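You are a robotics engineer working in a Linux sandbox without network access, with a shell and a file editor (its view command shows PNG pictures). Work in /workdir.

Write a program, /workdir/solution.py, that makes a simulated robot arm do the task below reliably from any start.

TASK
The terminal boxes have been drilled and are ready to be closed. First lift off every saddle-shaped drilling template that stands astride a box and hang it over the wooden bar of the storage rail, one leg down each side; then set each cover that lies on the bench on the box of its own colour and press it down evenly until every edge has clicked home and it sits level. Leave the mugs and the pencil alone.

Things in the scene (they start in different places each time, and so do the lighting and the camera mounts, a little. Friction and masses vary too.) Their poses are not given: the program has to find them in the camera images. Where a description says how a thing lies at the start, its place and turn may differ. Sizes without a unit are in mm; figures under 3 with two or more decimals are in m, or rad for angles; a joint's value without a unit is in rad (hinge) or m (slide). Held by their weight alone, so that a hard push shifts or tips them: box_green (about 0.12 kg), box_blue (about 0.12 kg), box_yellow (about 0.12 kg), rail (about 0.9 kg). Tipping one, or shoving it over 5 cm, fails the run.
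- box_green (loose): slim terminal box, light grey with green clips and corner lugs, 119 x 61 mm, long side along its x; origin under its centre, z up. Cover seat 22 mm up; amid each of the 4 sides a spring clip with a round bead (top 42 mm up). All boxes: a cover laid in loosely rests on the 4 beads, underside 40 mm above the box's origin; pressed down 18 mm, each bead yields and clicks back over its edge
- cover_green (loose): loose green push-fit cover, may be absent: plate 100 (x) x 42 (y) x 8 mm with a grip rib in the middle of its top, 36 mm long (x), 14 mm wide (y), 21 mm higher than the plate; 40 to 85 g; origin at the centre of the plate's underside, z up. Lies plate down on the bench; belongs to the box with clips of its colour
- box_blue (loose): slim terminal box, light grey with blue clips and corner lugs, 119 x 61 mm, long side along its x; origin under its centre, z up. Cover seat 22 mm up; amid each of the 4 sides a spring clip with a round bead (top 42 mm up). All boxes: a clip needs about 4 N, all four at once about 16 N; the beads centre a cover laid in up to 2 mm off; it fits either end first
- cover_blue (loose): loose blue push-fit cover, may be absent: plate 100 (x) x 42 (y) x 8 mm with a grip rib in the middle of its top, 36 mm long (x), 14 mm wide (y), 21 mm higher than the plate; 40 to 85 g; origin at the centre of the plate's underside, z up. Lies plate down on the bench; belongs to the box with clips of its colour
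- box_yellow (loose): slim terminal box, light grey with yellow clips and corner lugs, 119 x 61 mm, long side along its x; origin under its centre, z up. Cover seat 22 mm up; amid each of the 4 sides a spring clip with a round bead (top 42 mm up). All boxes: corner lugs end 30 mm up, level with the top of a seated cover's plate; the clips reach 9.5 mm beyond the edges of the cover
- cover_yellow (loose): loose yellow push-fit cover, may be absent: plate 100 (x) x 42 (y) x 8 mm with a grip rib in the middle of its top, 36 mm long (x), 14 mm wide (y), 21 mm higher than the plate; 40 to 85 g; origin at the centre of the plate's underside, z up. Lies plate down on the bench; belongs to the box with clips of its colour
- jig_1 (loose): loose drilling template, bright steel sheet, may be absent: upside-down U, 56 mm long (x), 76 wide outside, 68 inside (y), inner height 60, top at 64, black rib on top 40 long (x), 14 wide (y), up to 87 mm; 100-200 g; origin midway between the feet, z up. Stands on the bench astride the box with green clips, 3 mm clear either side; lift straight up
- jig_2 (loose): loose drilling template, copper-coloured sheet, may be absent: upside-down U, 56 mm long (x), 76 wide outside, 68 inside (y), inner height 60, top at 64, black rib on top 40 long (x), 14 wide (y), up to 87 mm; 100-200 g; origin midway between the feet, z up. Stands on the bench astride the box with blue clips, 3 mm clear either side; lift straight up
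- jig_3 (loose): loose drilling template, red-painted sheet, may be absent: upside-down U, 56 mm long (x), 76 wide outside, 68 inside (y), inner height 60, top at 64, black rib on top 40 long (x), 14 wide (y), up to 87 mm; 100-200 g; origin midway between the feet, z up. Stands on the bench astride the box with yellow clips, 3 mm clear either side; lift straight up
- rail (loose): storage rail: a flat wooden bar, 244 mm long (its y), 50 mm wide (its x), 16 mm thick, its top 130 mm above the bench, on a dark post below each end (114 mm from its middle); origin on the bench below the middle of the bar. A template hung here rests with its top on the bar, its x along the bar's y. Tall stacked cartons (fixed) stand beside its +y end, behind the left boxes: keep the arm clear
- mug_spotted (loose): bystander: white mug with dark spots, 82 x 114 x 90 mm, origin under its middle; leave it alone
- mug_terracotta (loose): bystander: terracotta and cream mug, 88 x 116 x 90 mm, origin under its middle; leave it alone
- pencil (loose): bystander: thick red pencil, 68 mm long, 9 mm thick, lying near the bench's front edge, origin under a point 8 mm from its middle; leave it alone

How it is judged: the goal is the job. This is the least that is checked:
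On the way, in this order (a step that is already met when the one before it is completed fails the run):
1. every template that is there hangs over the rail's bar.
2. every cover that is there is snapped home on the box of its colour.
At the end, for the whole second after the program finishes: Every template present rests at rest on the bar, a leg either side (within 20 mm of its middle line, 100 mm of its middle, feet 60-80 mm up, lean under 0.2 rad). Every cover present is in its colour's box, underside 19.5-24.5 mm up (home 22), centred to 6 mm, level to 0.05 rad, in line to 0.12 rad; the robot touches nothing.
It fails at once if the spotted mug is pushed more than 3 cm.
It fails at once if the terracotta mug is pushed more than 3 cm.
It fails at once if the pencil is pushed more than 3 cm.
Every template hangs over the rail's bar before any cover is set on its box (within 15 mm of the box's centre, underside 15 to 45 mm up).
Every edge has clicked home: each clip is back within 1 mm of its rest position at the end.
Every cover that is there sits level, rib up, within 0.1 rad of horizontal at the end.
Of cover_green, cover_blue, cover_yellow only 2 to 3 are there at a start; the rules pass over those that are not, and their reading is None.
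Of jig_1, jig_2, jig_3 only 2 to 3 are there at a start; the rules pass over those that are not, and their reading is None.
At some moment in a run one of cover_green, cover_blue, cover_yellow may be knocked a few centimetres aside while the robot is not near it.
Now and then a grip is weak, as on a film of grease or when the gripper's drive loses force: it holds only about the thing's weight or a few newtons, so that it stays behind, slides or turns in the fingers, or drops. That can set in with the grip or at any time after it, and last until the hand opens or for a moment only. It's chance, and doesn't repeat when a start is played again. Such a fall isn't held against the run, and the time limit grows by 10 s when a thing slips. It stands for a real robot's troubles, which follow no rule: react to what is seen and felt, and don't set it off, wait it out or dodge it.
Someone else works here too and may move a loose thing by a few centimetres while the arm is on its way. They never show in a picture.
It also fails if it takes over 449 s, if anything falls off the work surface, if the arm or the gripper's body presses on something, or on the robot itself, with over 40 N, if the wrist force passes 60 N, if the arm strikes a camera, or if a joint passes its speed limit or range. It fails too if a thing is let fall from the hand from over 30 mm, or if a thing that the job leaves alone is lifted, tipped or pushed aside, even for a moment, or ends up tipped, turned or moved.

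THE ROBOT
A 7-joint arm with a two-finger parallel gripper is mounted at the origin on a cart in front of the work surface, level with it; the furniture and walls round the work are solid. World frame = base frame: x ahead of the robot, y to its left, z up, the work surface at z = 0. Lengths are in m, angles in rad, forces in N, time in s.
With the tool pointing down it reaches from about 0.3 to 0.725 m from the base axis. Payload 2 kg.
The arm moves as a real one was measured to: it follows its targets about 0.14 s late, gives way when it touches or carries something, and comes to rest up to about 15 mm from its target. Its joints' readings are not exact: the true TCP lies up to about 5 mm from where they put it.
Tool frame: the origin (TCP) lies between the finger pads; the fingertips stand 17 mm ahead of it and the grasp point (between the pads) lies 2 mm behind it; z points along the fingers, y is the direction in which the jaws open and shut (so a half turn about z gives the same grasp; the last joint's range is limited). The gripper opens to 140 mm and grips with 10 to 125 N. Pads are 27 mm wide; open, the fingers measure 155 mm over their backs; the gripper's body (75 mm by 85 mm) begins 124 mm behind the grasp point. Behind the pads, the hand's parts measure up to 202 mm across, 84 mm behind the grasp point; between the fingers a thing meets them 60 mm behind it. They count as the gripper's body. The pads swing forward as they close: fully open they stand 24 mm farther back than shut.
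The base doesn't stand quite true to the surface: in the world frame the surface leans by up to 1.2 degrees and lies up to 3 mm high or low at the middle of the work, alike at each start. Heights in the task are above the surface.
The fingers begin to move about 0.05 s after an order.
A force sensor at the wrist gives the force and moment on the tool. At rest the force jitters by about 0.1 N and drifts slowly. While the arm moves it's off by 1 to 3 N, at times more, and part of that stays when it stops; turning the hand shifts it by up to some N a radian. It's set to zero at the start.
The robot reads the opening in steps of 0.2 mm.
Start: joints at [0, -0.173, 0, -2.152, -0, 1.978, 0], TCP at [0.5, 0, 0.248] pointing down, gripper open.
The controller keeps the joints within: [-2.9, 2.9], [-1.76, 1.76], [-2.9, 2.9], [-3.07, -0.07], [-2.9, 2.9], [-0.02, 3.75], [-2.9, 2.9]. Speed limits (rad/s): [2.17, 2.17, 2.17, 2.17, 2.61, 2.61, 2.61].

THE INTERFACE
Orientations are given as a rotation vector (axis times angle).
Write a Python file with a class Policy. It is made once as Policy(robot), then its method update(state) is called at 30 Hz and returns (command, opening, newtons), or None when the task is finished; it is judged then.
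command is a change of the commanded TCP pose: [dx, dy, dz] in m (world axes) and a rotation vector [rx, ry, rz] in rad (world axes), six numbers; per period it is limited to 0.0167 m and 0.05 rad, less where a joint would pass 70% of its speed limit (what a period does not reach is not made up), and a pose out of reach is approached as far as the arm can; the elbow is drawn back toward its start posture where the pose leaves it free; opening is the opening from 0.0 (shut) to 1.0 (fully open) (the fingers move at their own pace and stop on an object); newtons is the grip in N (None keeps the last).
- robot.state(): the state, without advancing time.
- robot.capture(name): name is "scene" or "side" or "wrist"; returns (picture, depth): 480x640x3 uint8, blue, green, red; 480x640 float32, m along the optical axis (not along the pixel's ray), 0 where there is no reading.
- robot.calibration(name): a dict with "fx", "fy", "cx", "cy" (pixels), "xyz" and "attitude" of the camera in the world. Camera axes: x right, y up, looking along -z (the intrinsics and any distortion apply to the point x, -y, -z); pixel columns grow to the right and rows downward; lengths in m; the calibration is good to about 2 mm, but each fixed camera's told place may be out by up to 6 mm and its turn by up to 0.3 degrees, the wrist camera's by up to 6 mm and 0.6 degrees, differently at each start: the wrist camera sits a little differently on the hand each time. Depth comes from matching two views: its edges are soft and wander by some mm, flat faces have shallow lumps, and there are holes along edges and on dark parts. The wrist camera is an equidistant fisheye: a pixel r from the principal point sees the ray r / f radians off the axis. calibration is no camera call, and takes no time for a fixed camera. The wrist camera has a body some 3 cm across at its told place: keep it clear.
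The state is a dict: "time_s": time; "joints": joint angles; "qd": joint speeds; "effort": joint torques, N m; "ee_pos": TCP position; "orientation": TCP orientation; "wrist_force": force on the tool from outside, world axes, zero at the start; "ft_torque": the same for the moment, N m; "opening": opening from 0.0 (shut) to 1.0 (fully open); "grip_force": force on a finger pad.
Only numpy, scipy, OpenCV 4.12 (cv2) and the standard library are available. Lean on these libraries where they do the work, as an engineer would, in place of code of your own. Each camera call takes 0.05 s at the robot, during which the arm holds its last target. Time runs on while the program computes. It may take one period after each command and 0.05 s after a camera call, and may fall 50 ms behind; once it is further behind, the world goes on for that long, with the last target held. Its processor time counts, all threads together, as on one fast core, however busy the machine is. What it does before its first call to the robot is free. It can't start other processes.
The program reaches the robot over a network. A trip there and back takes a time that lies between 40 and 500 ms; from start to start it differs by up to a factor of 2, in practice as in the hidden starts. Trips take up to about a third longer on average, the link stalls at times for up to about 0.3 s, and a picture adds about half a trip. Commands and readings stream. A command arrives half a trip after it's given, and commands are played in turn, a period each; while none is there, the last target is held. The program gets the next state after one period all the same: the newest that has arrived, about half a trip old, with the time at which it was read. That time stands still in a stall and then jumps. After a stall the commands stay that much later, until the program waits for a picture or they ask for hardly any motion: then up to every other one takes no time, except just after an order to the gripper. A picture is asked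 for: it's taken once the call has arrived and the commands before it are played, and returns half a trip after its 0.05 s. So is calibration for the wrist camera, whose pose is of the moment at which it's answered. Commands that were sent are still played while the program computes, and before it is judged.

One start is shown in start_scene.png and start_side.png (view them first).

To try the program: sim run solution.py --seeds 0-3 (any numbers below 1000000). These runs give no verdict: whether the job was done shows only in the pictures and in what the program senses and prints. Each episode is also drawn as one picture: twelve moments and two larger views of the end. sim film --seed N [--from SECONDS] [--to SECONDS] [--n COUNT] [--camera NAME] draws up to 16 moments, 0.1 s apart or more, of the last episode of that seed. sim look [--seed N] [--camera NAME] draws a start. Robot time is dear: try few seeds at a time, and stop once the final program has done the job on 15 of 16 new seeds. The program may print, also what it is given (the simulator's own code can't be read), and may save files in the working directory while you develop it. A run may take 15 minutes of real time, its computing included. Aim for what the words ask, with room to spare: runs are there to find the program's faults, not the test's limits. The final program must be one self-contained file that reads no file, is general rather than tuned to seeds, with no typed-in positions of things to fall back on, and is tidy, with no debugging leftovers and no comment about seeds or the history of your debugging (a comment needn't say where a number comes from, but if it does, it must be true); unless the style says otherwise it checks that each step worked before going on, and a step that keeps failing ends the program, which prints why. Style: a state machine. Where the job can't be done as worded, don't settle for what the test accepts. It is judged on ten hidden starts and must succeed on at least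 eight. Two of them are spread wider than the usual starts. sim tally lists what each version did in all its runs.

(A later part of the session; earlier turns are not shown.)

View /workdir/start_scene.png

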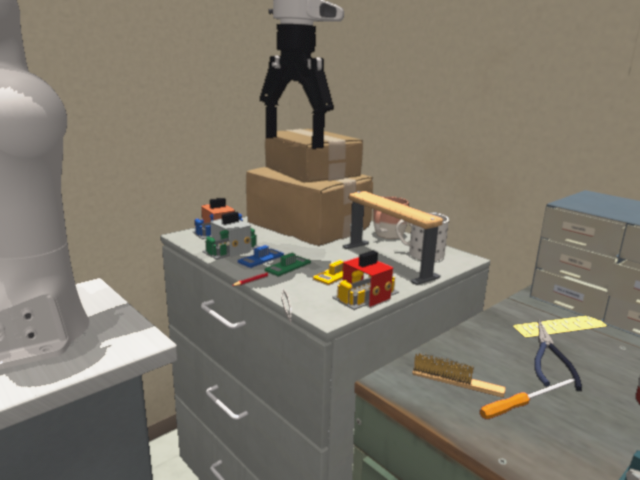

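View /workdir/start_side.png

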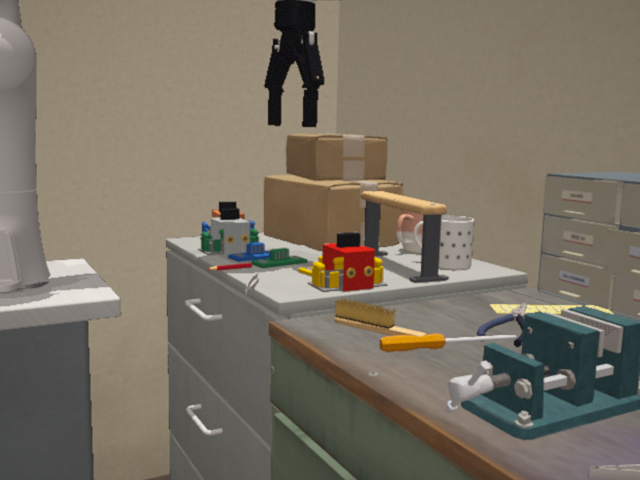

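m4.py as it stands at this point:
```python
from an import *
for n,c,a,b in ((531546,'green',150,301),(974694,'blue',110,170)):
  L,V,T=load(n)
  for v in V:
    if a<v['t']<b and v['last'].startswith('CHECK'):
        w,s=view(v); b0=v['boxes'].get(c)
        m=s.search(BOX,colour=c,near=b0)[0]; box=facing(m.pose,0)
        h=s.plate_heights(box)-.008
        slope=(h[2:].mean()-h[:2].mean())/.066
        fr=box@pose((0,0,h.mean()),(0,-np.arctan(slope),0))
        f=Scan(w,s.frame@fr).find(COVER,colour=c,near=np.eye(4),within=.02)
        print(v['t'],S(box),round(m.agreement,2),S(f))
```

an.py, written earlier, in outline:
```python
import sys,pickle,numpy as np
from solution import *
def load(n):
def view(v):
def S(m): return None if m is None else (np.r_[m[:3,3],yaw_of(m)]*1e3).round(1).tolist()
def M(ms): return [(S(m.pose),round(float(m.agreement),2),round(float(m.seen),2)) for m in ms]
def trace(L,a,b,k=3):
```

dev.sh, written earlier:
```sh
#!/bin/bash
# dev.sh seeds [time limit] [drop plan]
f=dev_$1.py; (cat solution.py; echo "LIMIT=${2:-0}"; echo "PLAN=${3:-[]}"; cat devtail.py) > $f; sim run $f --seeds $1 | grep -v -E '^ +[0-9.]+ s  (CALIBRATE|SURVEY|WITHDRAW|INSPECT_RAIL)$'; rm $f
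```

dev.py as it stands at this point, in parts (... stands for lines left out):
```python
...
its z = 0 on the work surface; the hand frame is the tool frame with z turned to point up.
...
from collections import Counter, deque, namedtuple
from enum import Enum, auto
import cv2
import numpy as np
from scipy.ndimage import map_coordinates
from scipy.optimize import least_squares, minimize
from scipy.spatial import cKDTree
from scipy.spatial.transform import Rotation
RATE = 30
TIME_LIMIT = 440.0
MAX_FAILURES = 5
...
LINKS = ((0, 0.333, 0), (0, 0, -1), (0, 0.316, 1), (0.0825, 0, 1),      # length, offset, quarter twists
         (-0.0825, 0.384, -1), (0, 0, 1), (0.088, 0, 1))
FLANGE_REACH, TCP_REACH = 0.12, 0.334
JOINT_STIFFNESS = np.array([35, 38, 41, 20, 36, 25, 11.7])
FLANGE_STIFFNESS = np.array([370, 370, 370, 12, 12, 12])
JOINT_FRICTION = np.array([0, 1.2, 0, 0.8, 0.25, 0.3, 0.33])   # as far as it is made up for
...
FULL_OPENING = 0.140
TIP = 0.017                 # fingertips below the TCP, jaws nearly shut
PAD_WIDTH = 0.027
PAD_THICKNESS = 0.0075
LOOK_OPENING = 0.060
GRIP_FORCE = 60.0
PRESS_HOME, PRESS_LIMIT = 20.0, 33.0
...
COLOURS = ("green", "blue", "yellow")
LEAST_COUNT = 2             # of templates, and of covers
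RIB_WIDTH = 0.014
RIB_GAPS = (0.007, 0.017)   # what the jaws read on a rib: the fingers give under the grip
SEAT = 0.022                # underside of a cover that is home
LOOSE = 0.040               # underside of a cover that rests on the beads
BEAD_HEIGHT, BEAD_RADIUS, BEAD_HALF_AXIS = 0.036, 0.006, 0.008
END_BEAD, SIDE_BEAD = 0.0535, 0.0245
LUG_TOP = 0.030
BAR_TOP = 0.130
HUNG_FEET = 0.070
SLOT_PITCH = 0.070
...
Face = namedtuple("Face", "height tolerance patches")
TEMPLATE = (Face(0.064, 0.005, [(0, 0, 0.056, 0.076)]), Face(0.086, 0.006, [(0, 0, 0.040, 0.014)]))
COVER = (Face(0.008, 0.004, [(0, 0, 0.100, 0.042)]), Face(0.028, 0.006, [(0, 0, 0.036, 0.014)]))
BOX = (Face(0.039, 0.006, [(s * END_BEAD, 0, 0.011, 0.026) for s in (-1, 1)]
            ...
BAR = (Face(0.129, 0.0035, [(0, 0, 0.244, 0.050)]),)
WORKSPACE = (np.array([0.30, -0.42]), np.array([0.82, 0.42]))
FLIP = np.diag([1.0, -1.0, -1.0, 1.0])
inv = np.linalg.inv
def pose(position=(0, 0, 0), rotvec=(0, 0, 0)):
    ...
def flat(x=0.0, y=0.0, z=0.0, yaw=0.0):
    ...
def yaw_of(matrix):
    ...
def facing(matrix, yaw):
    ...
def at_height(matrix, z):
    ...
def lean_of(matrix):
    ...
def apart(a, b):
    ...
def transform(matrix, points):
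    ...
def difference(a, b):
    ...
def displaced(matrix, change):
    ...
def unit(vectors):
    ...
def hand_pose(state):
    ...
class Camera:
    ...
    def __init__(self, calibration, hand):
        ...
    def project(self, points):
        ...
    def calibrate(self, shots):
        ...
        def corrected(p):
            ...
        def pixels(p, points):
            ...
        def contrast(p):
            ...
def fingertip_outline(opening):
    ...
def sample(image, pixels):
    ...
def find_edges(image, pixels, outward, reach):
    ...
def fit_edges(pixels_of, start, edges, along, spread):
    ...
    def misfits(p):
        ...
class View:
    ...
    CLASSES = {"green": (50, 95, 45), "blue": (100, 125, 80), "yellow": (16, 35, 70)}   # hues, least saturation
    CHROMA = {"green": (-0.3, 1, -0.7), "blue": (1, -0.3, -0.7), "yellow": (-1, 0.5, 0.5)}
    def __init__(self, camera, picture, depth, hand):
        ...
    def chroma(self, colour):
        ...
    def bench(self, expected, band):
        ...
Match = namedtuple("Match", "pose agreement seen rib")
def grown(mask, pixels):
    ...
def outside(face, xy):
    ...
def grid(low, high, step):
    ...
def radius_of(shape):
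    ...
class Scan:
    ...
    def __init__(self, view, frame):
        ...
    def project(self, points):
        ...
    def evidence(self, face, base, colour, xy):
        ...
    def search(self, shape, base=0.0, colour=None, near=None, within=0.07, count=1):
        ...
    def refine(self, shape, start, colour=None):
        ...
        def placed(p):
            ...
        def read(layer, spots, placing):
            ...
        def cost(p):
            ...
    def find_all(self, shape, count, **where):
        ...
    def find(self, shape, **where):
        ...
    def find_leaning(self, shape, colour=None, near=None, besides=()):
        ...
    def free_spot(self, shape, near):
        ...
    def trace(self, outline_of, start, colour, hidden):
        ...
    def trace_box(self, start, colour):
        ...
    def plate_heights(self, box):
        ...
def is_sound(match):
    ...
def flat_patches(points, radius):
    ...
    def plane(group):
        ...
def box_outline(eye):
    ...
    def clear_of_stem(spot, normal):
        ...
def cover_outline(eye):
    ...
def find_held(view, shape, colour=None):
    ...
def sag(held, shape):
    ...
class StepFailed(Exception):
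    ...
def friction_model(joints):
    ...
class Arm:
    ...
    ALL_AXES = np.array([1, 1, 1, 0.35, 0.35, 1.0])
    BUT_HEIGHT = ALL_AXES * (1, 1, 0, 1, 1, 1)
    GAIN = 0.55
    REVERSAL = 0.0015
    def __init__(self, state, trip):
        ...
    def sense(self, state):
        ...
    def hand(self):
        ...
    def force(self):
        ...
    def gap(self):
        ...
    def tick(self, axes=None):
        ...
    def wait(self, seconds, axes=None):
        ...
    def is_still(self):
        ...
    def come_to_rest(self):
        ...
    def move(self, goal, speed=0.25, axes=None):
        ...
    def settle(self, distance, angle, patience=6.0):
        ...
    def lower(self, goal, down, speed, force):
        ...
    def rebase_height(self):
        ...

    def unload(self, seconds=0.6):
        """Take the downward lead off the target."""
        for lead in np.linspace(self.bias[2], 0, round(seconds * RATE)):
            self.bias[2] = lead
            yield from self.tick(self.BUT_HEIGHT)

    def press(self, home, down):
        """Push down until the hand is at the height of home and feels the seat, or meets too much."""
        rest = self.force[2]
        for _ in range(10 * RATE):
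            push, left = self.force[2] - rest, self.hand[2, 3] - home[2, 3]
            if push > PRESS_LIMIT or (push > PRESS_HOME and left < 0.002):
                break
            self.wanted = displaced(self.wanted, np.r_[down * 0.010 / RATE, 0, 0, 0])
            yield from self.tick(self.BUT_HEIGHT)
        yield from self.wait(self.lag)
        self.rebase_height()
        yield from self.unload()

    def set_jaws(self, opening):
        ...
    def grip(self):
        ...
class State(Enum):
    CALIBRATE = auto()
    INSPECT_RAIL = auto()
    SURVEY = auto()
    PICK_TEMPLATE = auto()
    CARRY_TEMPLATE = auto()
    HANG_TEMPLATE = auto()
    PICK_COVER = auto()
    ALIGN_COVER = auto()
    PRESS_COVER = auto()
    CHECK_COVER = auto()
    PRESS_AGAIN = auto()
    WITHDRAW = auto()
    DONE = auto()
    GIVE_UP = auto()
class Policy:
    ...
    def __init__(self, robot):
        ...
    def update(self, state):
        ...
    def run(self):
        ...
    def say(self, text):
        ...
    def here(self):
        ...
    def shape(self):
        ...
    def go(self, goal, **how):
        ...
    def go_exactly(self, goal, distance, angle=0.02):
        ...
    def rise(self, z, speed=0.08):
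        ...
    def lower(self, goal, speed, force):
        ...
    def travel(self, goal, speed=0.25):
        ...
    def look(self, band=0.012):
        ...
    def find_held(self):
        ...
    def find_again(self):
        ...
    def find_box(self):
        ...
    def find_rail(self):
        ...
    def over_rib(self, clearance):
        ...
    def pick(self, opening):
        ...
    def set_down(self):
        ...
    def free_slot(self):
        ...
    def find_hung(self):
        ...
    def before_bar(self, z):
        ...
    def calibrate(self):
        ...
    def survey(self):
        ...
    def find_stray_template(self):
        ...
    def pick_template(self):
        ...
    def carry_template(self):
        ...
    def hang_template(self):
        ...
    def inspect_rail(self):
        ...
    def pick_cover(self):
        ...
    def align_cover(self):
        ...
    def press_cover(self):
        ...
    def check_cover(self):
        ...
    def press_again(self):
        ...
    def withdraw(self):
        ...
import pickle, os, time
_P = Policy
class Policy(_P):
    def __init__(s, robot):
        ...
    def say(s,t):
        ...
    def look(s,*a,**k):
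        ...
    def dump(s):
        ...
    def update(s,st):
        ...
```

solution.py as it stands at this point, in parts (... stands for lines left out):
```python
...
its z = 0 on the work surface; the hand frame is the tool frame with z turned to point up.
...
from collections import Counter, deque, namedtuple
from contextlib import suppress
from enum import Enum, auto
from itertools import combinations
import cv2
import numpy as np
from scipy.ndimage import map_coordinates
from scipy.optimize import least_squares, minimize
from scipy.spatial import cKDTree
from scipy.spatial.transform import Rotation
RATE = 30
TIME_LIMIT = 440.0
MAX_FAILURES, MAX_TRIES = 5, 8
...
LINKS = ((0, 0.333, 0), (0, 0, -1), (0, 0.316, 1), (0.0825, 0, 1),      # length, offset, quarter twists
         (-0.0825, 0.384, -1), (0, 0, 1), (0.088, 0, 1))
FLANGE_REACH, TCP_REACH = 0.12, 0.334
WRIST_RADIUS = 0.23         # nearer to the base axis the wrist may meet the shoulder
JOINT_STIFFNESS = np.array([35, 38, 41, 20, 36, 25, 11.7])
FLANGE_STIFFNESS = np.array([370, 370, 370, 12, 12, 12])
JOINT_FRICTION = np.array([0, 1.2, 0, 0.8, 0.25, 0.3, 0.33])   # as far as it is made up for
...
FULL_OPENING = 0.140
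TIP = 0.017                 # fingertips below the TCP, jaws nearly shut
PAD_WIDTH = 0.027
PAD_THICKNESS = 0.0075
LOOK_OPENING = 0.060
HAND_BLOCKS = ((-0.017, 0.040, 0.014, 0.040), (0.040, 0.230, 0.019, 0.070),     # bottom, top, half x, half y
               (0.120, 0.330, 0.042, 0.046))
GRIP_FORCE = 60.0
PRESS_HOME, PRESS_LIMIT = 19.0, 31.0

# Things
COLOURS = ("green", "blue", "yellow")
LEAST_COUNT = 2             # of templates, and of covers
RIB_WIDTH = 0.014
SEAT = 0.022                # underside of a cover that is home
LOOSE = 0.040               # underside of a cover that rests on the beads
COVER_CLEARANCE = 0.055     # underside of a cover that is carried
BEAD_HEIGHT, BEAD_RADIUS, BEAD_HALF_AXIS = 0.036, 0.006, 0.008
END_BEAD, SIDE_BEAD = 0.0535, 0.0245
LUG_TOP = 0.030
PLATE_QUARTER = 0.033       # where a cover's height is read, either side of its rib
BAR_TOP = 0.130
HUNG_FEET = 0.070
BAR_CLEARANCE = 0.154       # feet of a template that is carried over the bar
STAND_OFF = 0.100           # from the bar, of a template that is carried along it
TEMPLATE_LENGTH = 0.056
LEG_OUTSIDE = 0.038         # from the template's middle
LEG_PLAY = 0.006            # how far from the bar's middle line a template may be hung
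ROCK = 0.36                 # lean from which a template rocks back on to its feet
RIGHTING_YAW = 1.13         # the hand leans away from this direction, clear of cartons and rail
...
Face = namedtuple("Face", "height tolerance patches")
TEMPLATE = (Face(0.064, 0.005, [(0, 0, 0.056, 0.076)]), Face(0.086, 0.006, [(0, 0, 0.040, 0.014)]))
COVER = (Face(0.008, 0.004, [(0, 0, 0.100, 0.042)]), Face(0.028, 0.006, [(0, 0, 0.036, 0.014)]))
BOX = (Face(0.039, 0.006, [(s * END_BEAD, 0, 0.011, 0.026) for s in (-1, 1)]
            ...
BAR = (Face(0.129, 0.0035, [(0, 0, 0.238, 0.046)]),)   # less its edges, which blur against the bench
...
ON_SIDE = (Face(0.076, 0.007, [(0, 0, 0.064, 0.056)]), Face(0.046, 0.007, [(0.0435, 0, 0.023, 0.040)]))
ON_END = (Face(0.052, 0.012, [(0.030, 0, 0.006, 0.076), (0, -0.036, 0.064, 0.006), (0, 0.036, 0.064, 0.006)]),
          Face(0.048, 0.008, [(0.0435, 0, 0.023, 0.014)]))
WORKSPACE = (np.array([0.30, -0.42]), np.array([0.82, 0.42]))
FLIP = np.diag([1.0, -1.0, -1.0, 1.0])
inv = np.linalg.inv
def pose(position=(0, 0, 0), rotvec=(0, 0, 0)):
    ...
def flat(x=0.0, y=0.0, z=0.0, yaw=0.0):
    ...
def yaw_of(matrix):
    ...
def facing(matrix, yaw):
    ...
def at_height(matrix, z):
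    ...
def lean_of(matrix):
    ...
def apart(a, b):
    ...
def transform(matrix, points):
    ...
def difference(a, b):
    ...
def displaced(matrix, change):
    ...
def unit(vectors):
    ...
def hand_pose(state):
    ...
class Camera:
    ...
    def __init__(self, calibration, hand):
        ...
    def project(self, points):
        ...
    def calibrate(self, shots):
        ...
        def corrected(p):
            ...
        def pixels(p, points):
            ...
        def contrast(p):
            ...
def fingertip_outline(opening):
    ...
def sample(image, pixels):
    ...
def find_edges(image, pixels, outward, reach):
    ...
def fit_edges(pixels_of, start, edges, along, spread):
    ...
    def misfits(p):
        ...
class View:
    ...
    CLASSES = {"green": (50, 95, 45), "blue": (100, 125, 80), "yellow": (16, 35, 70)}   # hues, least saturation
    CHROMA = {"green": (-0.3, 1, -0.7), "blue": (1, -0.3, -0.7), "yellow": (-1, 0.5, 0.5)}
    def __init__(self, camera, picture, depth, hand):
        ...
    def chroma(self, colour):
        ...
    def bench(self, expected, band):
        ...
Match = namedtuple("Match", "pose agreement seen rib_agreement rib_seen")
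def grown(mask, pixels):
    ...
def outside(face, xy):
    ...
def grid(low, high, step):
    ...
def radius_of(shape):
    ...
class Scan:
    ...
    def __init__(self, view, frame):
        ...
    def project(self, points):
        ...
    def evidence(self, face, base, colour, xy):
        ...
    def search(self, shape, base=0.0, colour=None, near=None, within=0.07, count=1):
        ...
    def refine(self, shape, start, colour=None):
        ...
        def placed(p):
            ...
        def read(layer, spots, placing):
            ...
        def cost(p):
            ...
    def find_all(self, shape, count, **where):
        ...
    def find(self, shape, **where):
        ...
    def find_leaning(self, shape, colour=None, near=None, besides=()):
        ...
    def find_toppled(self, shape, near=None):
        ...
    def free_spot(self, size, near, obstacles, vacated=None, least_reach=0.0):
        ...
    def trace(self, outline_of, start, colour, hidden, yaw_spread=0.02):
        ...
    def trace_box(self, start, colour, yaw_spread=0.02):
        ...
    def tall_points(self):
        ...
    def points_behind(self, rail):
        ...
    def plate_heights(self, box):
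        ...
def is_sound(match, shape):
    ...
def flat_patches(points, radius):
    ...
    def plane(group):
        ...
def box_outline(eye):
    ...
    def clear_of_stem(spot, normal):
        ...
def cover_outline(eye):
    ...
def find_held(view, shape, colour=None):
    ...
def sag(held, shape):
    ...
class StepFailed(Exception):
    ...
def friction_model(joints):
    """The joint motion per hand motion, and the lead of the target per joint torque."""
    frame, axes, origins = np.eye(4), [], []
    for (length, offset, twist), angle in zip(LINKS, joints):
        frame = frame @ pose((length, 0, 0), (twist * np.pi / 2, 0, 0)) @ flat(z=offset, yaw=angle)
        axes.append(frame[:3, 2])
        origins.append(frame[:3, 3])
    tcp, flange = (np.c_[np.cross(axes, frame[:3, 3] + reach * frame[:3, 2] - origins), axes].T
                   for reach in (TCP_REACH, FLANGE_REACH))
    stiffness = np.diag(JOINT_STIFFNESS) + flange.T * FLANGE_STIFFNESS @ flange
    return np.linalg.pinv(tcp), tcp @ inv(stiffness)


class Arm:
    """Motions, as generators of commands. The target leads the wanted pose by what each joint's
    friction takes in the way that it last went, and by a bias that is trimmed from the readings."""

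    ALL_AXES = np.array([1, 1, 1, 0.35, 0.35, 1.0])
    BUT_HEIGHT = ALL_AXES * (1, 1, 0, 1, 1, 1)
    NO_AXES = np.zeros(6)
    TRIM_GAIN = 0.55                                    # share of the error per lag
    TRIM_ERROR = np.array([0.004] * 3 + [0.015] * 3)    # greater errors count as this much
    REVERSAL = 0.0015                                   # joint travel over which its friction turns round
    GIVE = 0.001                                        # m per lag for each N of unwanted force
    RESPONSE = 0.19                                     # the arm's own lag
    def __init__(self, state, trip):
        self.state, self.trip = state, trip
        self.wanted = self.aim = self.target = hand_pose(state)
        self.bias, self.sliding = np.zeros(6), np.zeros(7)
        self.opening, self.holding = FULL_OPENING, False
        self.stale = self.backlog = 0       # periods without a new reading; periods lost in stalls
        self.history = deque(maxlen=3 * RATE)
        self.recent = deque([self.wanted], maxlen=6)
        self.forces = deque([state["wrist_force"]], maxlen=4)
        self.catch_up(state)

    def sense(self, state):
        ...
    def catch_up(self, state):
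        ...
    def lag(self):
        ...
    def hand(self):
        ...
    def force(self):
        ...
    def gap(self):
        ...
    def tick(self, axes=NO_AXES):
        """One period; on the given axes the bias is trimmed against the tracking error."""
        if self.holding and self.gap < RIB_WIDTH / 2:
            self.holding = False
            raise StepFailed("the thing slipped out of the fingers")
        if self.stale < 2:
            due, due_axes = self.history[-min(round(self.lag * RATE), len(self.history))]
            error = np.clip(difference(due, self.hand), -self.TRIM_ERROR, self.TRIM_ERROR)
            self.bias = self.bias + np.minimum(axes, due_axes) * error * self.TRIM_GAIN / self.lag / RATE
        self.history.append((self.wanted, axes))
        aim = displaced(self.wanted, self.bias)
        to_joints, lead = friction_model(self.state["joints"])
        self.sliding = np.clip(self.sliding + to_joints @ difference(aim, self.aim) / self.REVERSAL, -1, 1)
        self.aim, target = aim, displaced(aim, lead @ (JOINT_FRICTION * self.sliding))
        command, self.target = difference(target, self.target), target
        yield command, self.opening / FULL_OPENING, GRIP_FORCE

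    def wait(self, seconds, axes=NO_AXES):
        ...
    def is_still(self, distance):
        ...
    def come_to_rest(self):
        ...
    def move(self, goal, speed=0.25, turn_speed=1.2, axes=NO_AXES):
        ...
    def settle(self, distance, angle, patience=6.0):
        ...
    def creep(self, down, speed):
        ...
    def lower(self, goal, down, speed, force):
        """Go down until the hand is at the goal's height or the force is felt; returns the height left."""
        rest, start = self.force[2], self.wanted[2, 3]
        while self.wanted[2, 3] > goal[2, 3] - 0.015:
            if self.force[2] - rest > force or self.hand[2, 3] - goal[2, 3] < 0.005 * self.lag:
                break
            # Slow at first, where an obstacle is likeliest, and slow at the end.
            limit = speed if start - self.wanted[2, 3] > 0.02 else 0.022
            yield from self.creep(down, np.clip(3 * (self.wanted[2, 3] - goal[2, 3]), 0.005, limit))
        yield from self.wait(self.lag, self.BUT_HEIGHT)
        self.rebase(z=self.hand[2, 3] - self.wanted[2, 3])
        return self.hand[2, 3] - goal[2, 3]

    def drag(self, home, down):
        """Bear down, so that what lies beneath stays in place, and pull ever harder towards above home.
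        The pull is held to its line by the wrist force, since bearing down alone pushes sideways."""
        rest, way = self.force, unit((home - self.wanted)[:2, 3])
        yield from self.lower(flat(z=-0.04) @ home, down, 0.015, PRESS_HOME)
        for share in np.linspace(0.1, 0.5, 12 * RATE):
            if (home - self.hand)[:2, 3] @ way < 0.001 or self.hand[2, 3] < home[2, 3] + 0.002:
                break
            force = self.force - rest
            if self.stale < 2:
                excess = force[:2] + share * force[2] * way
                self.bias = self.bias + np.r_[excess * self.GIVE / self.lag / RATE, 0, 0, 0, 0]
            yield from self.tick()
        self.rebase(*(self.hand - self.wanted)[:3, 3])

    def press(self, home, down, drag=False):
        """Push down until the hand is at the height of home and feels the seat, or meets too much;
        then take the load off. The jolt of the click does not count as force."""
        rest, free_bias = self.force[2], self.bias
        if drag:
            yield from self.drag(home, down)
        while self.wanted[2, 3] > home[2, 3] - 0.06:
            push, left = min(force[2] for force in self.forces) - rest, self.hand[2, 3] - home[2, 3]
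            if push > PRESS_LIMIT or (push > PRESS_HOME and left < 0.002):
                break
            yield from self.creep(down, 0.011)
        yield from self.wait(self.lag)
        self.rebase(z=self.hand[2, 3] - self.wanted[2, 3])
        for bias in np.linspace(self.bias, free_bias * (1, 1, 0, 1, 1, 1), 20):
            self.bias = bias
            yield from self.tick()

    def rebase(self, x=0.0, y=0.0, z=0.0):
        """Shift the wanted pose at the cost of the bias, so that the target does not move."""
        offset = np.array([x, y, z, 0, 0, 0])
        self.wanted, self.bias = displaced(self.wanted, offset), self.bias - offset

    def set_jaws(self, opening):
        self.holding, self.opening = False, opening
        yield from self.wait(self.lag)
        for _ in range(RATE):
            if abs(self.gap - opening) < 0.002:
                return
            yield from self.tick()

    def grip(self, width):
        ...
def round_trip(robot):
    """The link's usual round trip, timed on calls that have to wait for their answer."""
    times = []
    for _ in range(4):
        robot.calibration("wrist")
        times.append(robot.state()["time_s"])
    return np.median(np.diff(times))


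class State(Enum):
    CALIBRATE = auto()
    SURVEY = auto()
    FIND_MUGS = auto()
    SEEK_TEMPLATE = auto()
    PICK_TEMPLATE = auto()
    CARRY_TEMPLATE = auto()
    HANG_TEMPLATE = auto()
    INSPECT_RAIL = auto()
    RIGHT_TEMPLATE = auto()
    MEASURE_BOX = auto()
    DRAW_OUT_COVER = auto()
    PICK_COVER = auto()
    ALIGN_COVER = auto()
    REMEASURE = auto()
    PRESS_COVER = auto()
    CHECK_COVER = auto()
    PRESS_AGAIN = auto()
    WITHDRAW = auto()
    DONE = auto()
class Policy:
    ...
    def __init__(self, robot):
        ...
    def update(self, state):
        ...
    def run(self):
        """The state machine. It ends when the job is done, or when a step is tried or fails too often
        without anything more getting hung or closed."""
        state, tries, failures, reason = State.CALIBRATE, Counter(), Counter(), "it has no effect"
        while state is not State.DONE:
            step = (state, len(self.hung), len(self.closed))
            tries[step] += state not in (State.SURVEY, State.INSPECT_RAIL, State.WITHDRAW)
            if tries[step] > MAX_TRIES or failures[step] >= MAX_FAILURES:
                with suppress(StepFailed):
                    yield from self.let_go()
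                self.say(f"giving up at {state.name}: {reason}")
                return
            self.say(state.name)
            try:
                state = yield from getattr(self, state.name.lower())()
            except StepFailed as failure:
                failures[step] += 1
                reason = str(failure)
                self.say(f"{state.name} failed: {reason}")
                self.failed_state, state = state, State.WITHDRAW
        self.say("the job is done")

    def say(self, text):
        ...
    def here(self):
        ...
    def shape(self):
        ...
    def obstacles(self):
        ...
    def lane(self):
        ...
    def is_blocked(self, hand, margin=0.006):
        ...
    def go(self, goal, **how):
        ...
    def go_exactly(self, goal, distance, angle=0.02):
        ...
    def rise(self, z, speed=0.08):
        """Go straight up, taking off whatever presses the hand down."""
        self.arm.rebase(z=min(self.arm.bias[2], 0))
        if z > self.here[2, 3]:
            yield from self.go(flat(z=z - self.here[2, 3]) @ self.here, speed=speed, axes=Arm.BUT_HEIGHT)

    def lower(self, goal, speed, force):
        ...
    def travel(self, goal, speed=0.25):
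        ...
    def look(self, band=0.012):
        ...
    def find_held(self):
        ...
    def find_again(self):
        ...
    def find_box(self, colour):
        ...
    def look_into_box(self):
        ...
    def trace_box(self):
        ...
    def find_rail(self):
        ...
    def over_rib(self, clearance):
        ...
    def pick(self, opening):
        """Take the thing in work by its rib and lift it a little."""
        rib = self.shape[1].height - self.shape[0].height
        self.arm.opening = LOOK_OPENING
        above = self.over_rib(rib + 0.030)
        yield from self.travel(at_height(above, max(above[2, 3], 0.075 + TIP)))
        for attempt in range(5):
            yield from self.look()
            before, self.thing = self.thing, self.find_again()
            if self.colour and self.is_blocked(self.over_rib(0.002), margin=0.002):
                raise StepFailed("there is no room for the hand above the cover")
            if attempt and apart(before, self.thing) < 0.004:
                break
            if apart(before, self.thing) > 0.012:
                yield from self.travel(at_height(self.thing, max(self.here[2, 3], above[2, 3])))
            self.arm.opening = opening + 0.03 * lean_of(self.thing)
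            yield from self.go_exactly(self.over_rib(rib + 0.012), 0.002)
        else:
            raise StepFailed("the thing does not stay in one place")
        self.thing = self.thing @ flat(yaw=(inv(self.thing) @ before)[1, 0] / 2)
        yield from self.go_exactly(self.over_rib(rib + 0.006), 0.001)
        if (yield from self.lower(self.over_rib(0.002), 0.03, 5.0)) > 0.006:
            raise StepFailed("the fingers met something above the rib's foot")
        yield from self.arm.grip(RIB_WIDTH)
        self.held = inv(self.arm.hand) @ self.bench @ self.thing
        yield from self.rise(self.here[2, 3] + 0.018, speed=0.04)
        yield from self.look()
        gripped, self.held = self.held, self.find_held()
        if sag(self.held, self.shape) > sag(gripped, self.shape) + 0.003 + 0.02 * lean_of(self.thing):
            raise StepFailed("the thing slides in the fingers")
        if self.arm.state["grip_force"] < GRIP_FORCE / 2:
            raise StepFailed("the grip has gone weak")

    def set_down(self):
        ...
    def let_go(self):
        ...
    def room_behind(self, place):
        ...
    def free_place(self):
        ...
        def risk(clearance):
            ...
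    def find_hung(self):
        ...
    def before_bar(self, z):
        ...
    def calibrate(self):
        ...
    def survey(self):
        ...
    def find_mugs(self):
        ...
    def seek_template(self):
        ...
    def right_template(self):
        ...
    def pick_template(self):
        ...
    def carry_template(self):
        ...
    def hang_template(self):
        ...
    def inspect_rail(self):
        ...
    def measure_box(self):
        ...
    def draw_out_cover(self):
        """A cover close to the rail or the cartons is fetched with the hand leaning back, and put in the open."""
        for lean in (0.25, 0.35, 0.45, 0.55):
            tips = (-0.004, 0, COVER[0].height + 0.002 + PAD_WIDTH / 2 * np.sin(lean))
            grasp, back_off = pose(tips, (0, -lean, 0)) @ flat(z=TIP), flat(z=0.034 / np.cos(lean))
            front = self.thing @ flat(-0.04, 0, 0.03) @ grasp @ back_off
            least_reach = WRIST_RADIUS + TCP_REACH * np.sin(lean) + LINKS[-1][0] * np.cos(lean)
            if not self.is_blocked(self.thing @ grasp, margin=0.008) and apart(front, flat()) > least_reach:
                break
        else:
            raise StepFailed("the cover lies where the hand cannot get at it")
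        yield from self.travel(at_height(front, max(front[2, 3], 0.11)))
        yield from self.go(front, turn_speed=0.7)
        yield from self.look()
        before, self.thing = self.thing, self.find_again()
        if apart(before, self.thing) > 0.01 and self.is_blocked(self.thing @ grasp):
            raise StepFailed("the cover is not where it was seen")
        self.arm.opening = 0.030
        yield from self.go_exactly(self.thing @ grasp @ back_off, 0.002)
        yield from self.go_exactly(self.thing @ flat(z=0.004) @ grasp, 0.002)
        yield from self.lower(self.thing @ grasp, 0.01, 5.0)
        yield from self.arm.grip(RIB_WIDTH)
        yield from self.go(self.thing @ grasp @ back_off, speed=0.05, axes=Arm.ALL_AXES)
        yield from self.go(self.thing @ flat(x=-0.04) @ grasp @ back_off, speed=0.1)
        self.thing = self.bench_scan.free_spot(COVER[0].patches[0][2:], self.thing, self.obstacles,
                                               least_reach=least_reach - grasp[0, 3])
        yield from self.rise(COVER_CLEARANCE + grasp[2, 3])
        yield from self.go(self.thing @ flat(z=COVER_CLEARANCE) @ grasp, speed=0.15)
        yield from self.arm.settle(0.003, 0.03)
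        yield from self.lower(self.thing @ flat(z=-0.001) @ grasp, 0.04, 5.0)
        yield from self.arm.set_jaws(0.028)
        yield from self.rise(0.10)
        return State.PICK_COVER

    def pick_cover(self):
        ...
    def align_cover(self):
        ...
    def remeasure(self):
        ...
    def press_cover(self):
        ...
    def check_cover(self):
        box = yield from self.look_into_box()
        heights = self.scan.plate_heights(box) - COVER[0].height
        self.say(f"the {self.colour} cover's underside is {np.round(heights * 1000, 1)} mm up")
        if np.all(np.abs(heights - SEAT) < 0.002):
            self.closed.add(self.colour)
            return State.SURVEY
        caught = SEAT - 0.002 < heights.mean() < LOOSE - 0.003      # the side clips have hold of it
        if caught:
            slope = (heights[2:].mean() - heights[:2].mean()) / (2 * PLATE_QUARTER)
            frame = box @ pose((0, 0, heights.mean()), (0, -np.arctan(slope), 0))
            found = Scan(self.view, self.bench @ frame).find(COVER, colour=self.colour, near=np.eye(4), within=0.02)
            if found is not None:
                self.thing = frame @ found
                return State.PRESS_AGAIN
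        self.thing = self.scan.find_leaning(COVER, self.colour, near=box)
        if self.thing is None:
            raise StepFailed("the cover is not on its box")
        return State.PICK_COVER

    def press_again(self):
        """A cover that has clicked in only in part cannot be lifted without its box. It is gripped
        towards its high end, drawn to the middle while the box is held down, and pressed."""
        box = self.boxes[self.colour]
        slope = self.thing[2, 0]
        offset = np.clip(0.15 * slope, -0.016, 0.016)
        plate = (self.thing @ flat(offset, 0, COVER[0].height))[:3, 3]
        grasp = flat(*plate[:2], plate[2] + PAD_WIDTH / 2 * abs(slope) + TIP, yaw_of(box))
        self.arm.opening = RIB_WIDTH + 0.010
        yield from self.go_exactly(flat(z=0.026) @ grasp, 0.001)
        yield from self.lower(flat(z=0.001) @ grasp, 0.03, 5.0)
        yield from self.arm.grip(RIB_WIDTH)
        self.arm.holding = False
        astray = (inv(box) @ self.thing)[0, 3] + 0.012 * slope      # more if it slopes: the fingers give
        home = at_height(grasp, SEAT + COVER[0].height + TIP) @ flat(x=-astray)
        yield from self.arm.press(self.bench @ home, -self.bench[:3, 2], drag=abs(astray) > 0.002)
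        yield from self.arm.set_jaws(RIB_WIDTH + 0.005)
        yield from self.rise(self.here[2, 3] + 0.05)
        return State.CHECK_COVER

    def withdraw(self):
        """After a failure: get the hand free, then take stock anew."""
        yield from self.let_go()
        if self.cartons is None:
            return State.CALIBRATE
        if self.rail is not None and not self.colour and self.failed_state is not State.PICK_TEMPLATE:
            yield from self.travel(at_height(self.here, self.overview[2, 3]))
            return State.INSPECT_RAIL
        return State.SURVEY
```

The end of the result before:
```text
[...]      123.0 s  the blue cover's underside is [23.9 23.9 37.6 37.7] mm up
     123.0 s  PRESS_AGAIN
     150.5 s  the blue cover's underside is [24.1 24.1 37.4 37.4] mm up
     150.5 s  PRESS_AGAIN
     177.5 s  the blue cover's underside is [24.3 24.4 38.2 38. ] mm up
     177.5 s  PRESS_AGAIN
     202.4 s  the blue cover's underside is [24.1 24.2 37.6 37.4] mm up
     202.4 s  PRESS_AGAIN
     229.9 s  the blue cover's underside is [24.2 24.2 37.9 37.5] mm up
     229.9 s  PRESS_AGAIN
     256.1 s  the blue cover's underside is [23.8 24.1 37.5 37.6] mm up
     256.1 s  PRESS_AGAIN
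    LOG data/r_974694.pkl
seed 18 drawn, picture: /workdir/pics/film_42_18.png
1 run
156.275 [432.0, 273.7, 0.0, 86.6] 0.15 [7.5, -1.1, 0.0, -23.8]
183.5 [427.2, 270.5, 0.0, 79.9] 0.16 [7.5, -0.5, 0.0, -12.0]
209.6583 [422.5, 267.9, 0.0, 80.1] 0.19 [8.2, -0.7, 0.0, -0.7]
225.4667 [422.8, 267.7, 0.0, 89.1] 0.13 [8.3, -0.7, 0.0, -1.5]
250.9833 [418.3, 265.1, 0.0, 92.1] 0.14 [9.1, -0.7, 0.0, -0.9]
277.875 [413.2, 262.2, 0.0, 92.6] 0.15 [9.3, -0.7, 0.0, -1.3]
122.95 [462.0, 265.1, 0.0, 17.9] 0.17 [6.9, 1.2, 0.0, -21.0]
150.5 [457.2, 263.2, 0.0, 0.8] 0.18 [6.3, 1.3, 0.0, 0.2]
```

```bash
cd /workdir && python3 - <<'E'
s=open('solution.py').read()
def rep(a,b,n=1):
    global s
    assert s.count(a)==n,(a,s.count(a))
    s=s.replace(a,b)
a=s.index("    def drag(self, home, down):"); b=s.index("    def press(self, home, down, drag=False):")
s=s[:a]+s[b:]
rep("def press(self, home, down, drag=False):","def press(self, home, down):")
rep('''        if drag:
            yield from self.drag(home, down)
''','')
rep('''    GIVE = 0.001                                        # m per lag for each N of unwanted force
''','')
rep("self.rebase(z=self.hand[2, 3] - self.wanted[2, 3])","self.rebase(self.hand[2, 3] - self.wanted[2, 3])",2)
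rep("self.arm.rebase(z=min(self.arm.bias[2], 0))","self.arm.rebase(min(self.arm.bias[2], 0))")
rep('''    def rebase(self, x=0.0, y=0.0, z=0.0):
        """Shift the wanted pose at the cost of the bias, so that the target does not move."""
        offset = np.array([x, y, z, 0, 0, 0])
''','''    def rebase(self, height):
        """Raise the wanted pose at the cost of the bias, so that the target does not move."""
        offset = np.array([0, 0, height, 0, 0, 0])
''')
rep("self.opening, self.holding = FULL_OPENING, False","self.opening, self.newtons, self.holding = FULL_OPENING, GRIP_FORCE, False")
rep("yield command, self.opening / FULL_OPENING, GRIP_FORCE","yield command, self.opening / FULL_OPENING, self.newtons")
rep('''    def set_jaws(self, opening):
        self.holding, self.opening = False, opening
''','''    def set_jaws(self, opening, newtons=GRIP_FORCE):
        self.holding, self.opening, self.newtons = False, opening, newtons
''')
rep("GRIP_FORCE = 60.0\n","GRIP_FORCE, PINCH_FORCE = 60.0, 10.0\n")
rep("    PRESS_AGAIN = auto()\n","    CENTRE_COVER = auto()\n    PRESS_AGAIN = auto()\n")
rep('''                self.thing = frame @ found
                return State.PRESS_AGAIN
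''','''                self.thing = frame @ found
                rides_on_bead = abs(slope) > 0.1 and found[0, 3] * np.sign(slope) > 0.003
                return State.CENTRE_COVER if rides_on_bead else State.PRESS_AGAIN
''')
rep("if caught:\n","if caught:\n") 
rep("      # the side clips have hold of it","      # by the side clips: lifting it would lift the box")
a=s.index("    def press_again(self):"); b=s.index("    def withdraw(self):")
s=s[:a]+'''    def centre_cover(self):
        """A cover that has clicked in at one end may ride up over the bead at the other. It is pinched
        back into line, between the high end of its rib and the clip at its low end."""
        cover = self.thing if self.thing[2, 0] > 0 else self.thing @ flat(yaw=np.pi)
        pinch = facing(cover @ flat(-0.023, 0, COVER[0].height - 0.003 + TIP, np.pi / 2), np.pi / 2)
        if self.is_blocked(pinch, margin=0.02):
            raise StepFailed("there is no room for the hand to centre the cover")
        yield from self.go(at_height(pinch, self.here[2, 3]))
        self.arm.opening = 0.098
        yield from self.go_exactly(flat(z=0.030) @ pinch, 0.002)
        if (yield from self.lower(pinch, 0.03, 5.0)) > 0.004:
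            raise StepFailed("the fingers met something above the cover")
        yield from self.arm.set_jaws(0.072, PINCH_FORCE)
        yield from self.arm.set_jaws(0.098)
        yield from self.rise(0.11)
        return State.CHECK_COVER

    def press_again(self):
        """A cover that has clicked in only in part is gripped towards its high end and pressed."""
        box, slope = self.boxes[self.colour], self.thing[2, 0]
        plate = (self.thing @ flat(np.clip(0.15 * slope, -0.016, 0.016), 0, COVER[0].height))[:3, 3]
        grasp = flat(*plate[:2], plate[2] + PAD_WIDTH / 2 * abs(slope) + 0.001 + TIP, yaw_of(box))
        self.arm.opening = RIB_WIDTH + 0.010
        yield from self.go_exactly(flat(z=0.025) @ grasp, 0.001)
        yield from self.lower(grasp, 0.03, 5.0)
        yield from self.arm.grip(RIB_WIDTH)
        yield from self.arm.press(self.bench @ at_height(grasp, SEAT + COVER[0].height + TIP), -self.bench[:3, 2])
        yield from self.arm.set_jaws(RIB_WIDTH + 0.005)
        yield from self.rise(self.here[2, 3] + 0.05)
        return State.CHECK_COVER

'''+s[b:]
rep('''        yield from self.arm.grip(RIB_WIDTH)
        yield from self.arm.press(''','''        yield from self.arm.grip(RIB_WIDTH)
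        self.arm.holding = False        # it is not carried, and is never to be set down elsewhere
        yield from self.arm.press(''')
open('solution.py','w').write(s)
E
(./dev.sh 16 340 "[]" xa.py > o16.txt 2>&1 &  ./dev.sh 18 280 "[]" xa.py > o18.txt 2>&1; wait); cat o16.txt o18.txt;  sed -i 's/150,301/150,200/' m4.py; python3 m4.py
```

```text
seed 16: ran (294.72 s, 10.8 s of it while the program computed)
  peaks (forces smoothed over 0.04 s; joint_speed as a share of its limit): {'wrist_N': 37.2, 'joint_speed': 0.57}; upsets: ['rail was moved 20 mm at 8.8 s']
  printed:
       6.0 s  FIND_MUGS
      45.6 s  1 of 3 templates hang on the bar
      77.7 s  2 of 3 templates hang on the bar
     113.0 s  3 of 3 templates hang on the bar
     122.6 s  PICK_COVER
     134.3 s  ALIGN_COVER
       INJECT ('push', 0, 0, -0.003)
     156.5 s  the green cover's underside is [24.2 23.8 38.1 37.9] mm up
     156.5 s  CENTRE_COVER
     168.6 s  the green cover's underside is [25.6 25.6 37.2 37.4] mm up
     168.6 s  PRESS_AGAIN
     182.1 s  the green cover's underside is [22.4 22.4 22.4 22.3] mm up
     190.9 s  PICK_COVER
     202.1 s  ALIGN_COVER
       INJECT ('push', 0, 0, 0.004)
     224.2 s  the yellow cover's underside is [22.6 22.6 22.3 22.4] mm up
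     232.0 s  PICK_COVER
     242.6 s  ALIGN_COVER
       INJECT ('push', 0, 0, -0.003)
     262.3 s  the blue cover's underside is [23.7 23.7 38.2 37.9] mm up
     262.3 s  CENTRE_COVER
     274.9 s  the blue cover's underside is [25.4 25.5 37.5 37.5] mm up
     274.9 s  PRESS_AGAIN
     289.0 s  the blue cover's underside is [22.2 22.4 22.4 22.5] mm up
     292.6 s  the job is done
    LOG data/r_531546.pkl
seed 16 drawn, picture: /workdir/pics/film_44_16.png
1 run
seed 18: ran (195.48 s, 7.89 s of it while the program computed)
  peaks (forces smoothed over 0.04 s; joint_speed as a share of its limit): {'wrist_N': 35.88, 'joint_speed': 0.5}; upsets: ['cover_blue knocked at 8.5 s', 'rail was moved 35 mm at 9.8 s']
  printed:
       6.5 s  FIND_MUGS
      45.3 s  1 of 2 templates hang on the bar
      79.5 s  2 of 2 templates hang on the bar
      89.1 s  PICK_COVER
     100.2 s  ALIGN_COVER
       INJECT ('push', 0, 0, -0.003)
     122.7 s  the blue cover's underside is [23.8 23.8 37.7 37.7] mm up
     122.7 s  CENTRE_COVER
     134.7 s  the blue cover's underside is [24.9 25.2 36.7 36.8] mm up
     134.7 s  PRESS_AGAIN
     148.5 s  the blue cover's underside is [22.1 22.1 22.4 22. ] mm up
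     157.2 s  PICK_COVER
     169.2 s  ALIGN_COVER
       INJECT ('push', 0, 0, 0.004)
     189.8 s  the yellow cover's underside is [22.4 22.1 22.2 22.2] mm up
     193.4 s  the job is done
    LOG data/r_974694.pkl
seed 18 drawn, picture: /workdir/pics/film_45_18.png
1 run
156.4833 [432.2, 273.4, 0.0, 82.0] 0.19 [7.2, -0.6, 0.0, -23.7]
168.5833 [437.6, 273.5, 0.0, 68.5] 0.31 [-2.7, -0.3, 0.0, -11.9]
182.0583 [436.8, 273.8, 0.0, 81.0] 0.76 [-2.9, -0.1, 0.0, -26.0]
122.7333 [461.9, 265.2, 0.0, 17.6] 0.16 [7.2, 0.4, 0.0, -4.1]
134.6833 [466.5, 265.8, 0.0, 10.2] 0.22 [-2.7, 0.3, 0.0, -0.3]
148.5083 [465.8, 266.5, 0.0, 27.2] 0.77 [-2.7, 0.3, 0.0, -1.9]
```

```bash
cd /workdir && python3 an.py 531546 t 162.5 166 5 | cut -c1-30,130-200; python3 - <<'E'
from an import *
L,V,T=load(531546)
vs=[v for v in V if v['t']>150 and v['last'].startswith('CHECK')]
cv2.imwrite('pics/a.png',np.hstack([cv2.resize(v['im'][150:370,220:380],None,fx=3,fy=3,interpolation=cv2.INTER_CUBIC) for v in vs[:4]]))
E
```

View /workdir/pics/a.png

```text
162.53 p [410.2 272.8  55.7] e
162.69 p [410.6 272.4  55.0] e
162.86 p [411.1 271.9  54.1] e
163.02 p [411.5 271.5  53.3] e
163.19 p [411.8 271.1  52.4] e
163.36 p [412.1 270.7  52.0] e
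163.53 p [412.3 270.5  52.1] e
163.69 p [412.6 270.5  52.2] e
163.85 p [413.0 270.7  52.5] e
164.03 p [413.1 270.7  52.5] e
164.18 p [413.2 270.7  52.4] e
164.36 p [413.4 270.3  52.3] e
164.53 p [413.4 270.2  52.3] e
164.68 p [413.5 270.1  52.3] e
164.86 p [414.2 269.9  53.5] e
165.02 p [416.6 269.2  60.0] e
165.19 p [419.3 267.5  73.1] e 0
165.35 p [420.7 265.9  86.9] e
165.53 p [420.4 265.4 100.6] e7.9 0
165.69 p [419.2 265.8 109.5] e7.9 0
165.86 p [418.2 266.5 112.4] e gap 75.6 0
```

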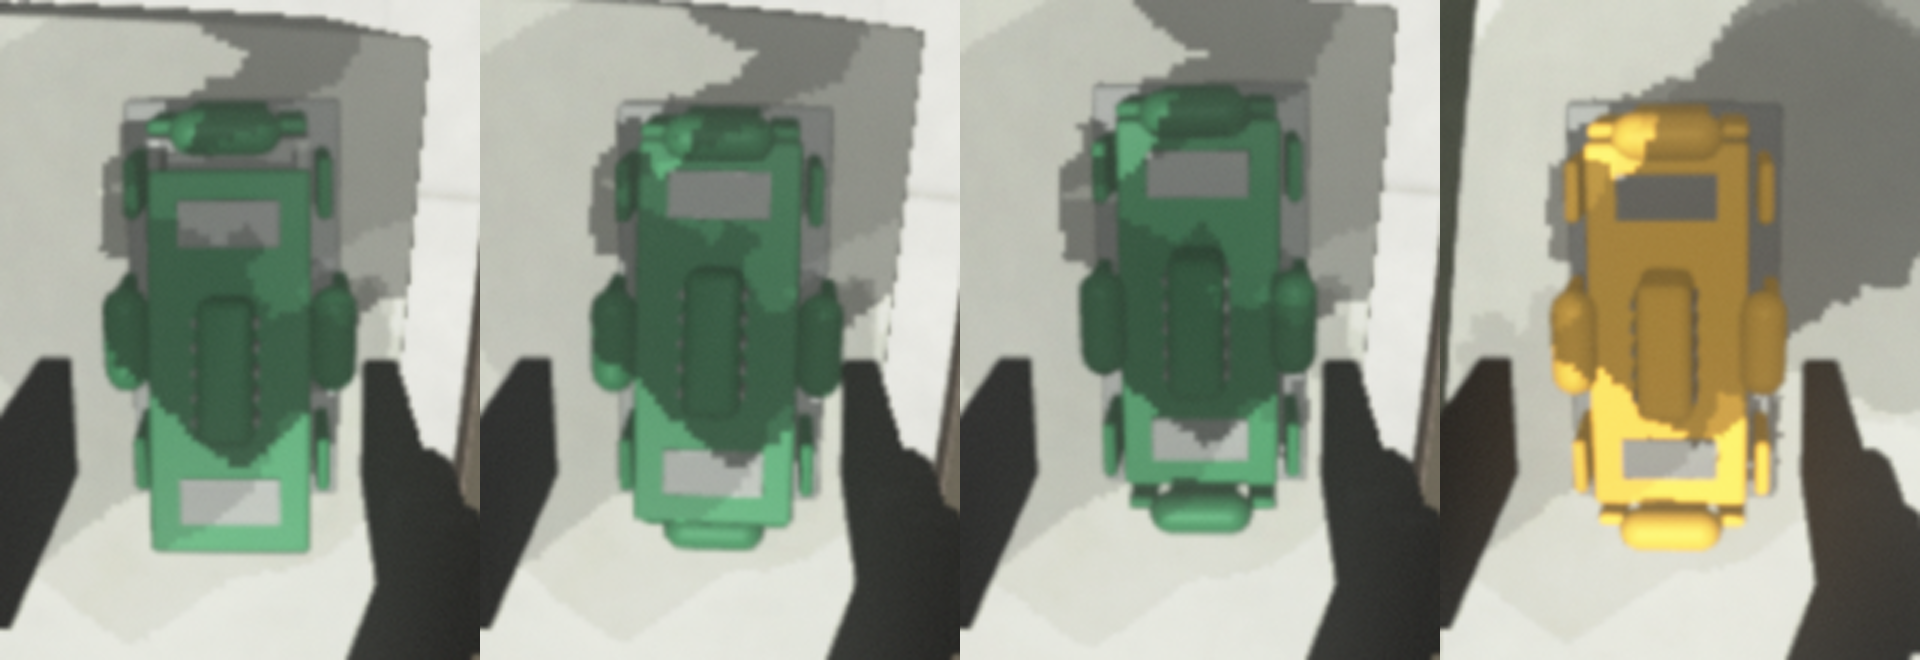

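```bash
cd /workdir && python3 - <<'E'
s=open('solution.py').read()
def rep(a,b,n=1):
    global s
    assert s.count(a)==n,(a,s.count(a))
    s=s.replace(a,b)
rep("set_jaws(0.072, PINCH_FORCE)","set_jaws(0.074, PINCH_FORCE)")
rep('''State.CALIBRATE, Counter(), Counter(), "it has no effect"''','''State.CALIBRATE, Counter(), Counter(), None''')
rep('''                self.say(f"giving up at {state.name}: {reason}")''','''                reason = reason if failures[step] else "it has been tried too often without effect"
                self.say(f"giving up at {state.name}: {reason}")''')
open('solution.py','w').write(s)
import ast,re
t=ast.parse(s)
names=[n.name for n in ast.walk(t) if isinstance(n,(ast.FunctionDef,ast.ClassDef))]+[x.id for n in ast.walk(t) if isinstance(n,ast.Assign) for tt in n.targets for x in ast.walk(tt) if isinstance(x,ast.Name)]+[a.asname or a.name for n in ast.walk(t) if isinstance(n,(ast.Import,ast.ImportFrom)) for a in n.names]
print([n for n in set(names) if len(re.findall(r'\b%s\b'%n,s))<2 and n.upper() not in s])
print([n for n in set(names) if n.isupper() and len(re.findall(r'\b%s\b'%n,s))<2])
for i,l in enumerate(s.split('\n'),1):
    if len(l)>120: print(i,len(l),l)
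print([ (i,l) for i,l in enumerate(s.split('\n'),1) if 'seed' in l.lower()])
E
nproc
```

```text
['update', 'Policy']
[]
866 121         return np.vstack([self.cartons] + [transform(self.rail, np.c_[along, share * side, z]) for share in (0, 0.5, 1)])
1193 122         path = [a + share * (b - a) for a, b in ((start, lane_start), (lane_start, turning_place), (turning_place, front))
[(482, '    for seed in range(0, len(points), max(len(points) // 400, 1)):'), (483, '        group = points[tree.query_ball_point(points[seed], 0.010)]'), (484, '        if used[seed] or len(group) < 12:')]
4
```

```bash
cd /workdir && python3 - <<'E'
s=open('solution.py').read()
def rep(a,b,n=1):
    global s
    assert s.count(a)==n,(a,s.count(a))
    s=s.replace(a,b)
rep("""        return np.vstack([self.cartons] + [transform(self.rail, np.c_[along, share * side, z]) for share in (0, 0.5, 1)])""",
"""        layers = [transform(self.rail, np.c_[along, share * side, z]) for share in (0, 0.5, 1)]
        return np.vstack([self.cartons, *layers])""")
rep("""        path = [a + share * (b - a) for a, b in ((start, lane_start), (lane_start, turning_place), (turning_place, front))
                for share in np.linspace(0, 1, 20)]""",
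"""        legs = (start, lane_start), (lane_start, turning_place), (turning_place, front)
        path = [a + share * (b - a) for a, b in legs for share in np.linspace(0, 1, 20)]""")
rep("for seed in range(0, len(points)","for index in range(0, len(points)")
rep("points[seed], 0.010","points[index], 0.010")
rep("used[seed]","used[index]")
open('solution.py','w').write(s)
E
cat > fin.sh <<'E'
#!/bin/bash
for s in "$@"; do sim run solution.py --seeds $s > f$s.txt 2>&1 & done; wait
for s in "$@"; do grep -v -E '^ +[0-9.]+ s  (CALIBRATE|SURVEY|FIND_MUGS|WITHDRAW|INSPECT_RAIL|MEASURE_BOX|CHECK_COVER|PRESS_COVER|PICK_TEMPLATE|CARRY_TEMPLATE|HANG_TEMPLATE|PICK_COVER|ALIGN_COVER)$' f$s.txt | grep -v -E '^1 run|printed:'; done
E
chmod +x fin.sh; ./fin.sh 100 101 102 103
```

```text
seed 100: ran (152.12 s, 7.25 s of it while the program computed)
  peaks (forces smoothed over 0.04 s; joint_speed as a share of its limit): {'wrist_N': 21.99, 'joint_speed': 0.5}; upsets: ['cover_blue knocked at 8.7 s']
      42.7 s  1 of 2 templates hang on the bar
      76.0 s  2 of 2 templates hang on the bar
     112.1 s  the green cover's underside is [22.3 22.4 22.2 22.4] mm up
     146.7 s  the blue cover's underside is [22.4 22.5 22.1 22.5] mm up
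     150.1 s  the job is done
seed 100 drawn, picture: /workdir/pics/film_49_100.png
seed 101: ran (223.18 s, 9.72 s of it while the program computed)
  peaks (forces smoothed over 0.04 s; joint_speed as a share of its limit): {'wrist_N': 22.49, 'joint_speed': 0.5}; upsets: ['cover_green knocked at 32.5 s']
      27.8 s  PICK_TEMPLATE failed: the thing slides in the fingers
      44.4 s  PICK_TEMPLATE failed: the grip is weak
      77.1 s  1 of 3 templates hang on the bar
     109.8 s  2 of 3 templates hang on the bar
     144.8 s  3 of 3 templates hang on the bar
     181.4 s  the yellow cover's underside is [22.3 22.3 22.2 22.4] mm up
     217.4 s  the green cover's underside is [22.5 22.2 22.1 22.4] mm up
     221.2 s  the job is done
seed 101 drawn, picture: /workdir/pics/film_46_101.png
seed 102: ran (209.82 s, 8.39 s of it while the program computed)
  peaks (forces smoothed over 0.04 s; joint_speed as a share of its limit): {'wrist_N': 22.61, 'joint_speed': 0.49}; upsets: ['rail was moved 26 mm at 9.8 s', 'cover_blue knocked at 11.5 s']
      48.1 s  1 of 2 templates hang on the bar
      84.4 s  2 of 2 templates hang on the bar
     127.0 s  the yellow cover's underside is [22.5 22.5 22.6 22.2] mm up
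     167.2 s  the blue cover's underside is [22.5 22.3 22.5 22.5] mm up
     203.8 s  the green cover's underside is [22.5 22.5 22.6 22.3] mm up
     208.0 s  the job is done
seed 102 drawn, picture: /workdir/pics/film_48_102.png
seed 103: ran (156.39 s, 7.58 s of it while the program computed)
  peaks (forces smoothed over 0.04 s; joint_speed as a share of its limit): {'wrist_N': 22.55, 'joint_speed': 0.53}; upsets: ['rail was moved 18 mm at 8.8 s', 'cover_yellow knocked at 24.9 s']
      44.5 s  1 of 2 templates hang on the bar
      76.6 s  2 of 2 templates hang on the bar
     115.8 s  the yellow cover's underside is [22.4 22.2 22.4 22.3] mm up
     149.8 s  the blue cover's underside is [22.1 22.1 22.4 22.2] mm up
     154.4 s  the job is done
seed 103 drawn, picture: /workdir/pics/film_47_103.png
```

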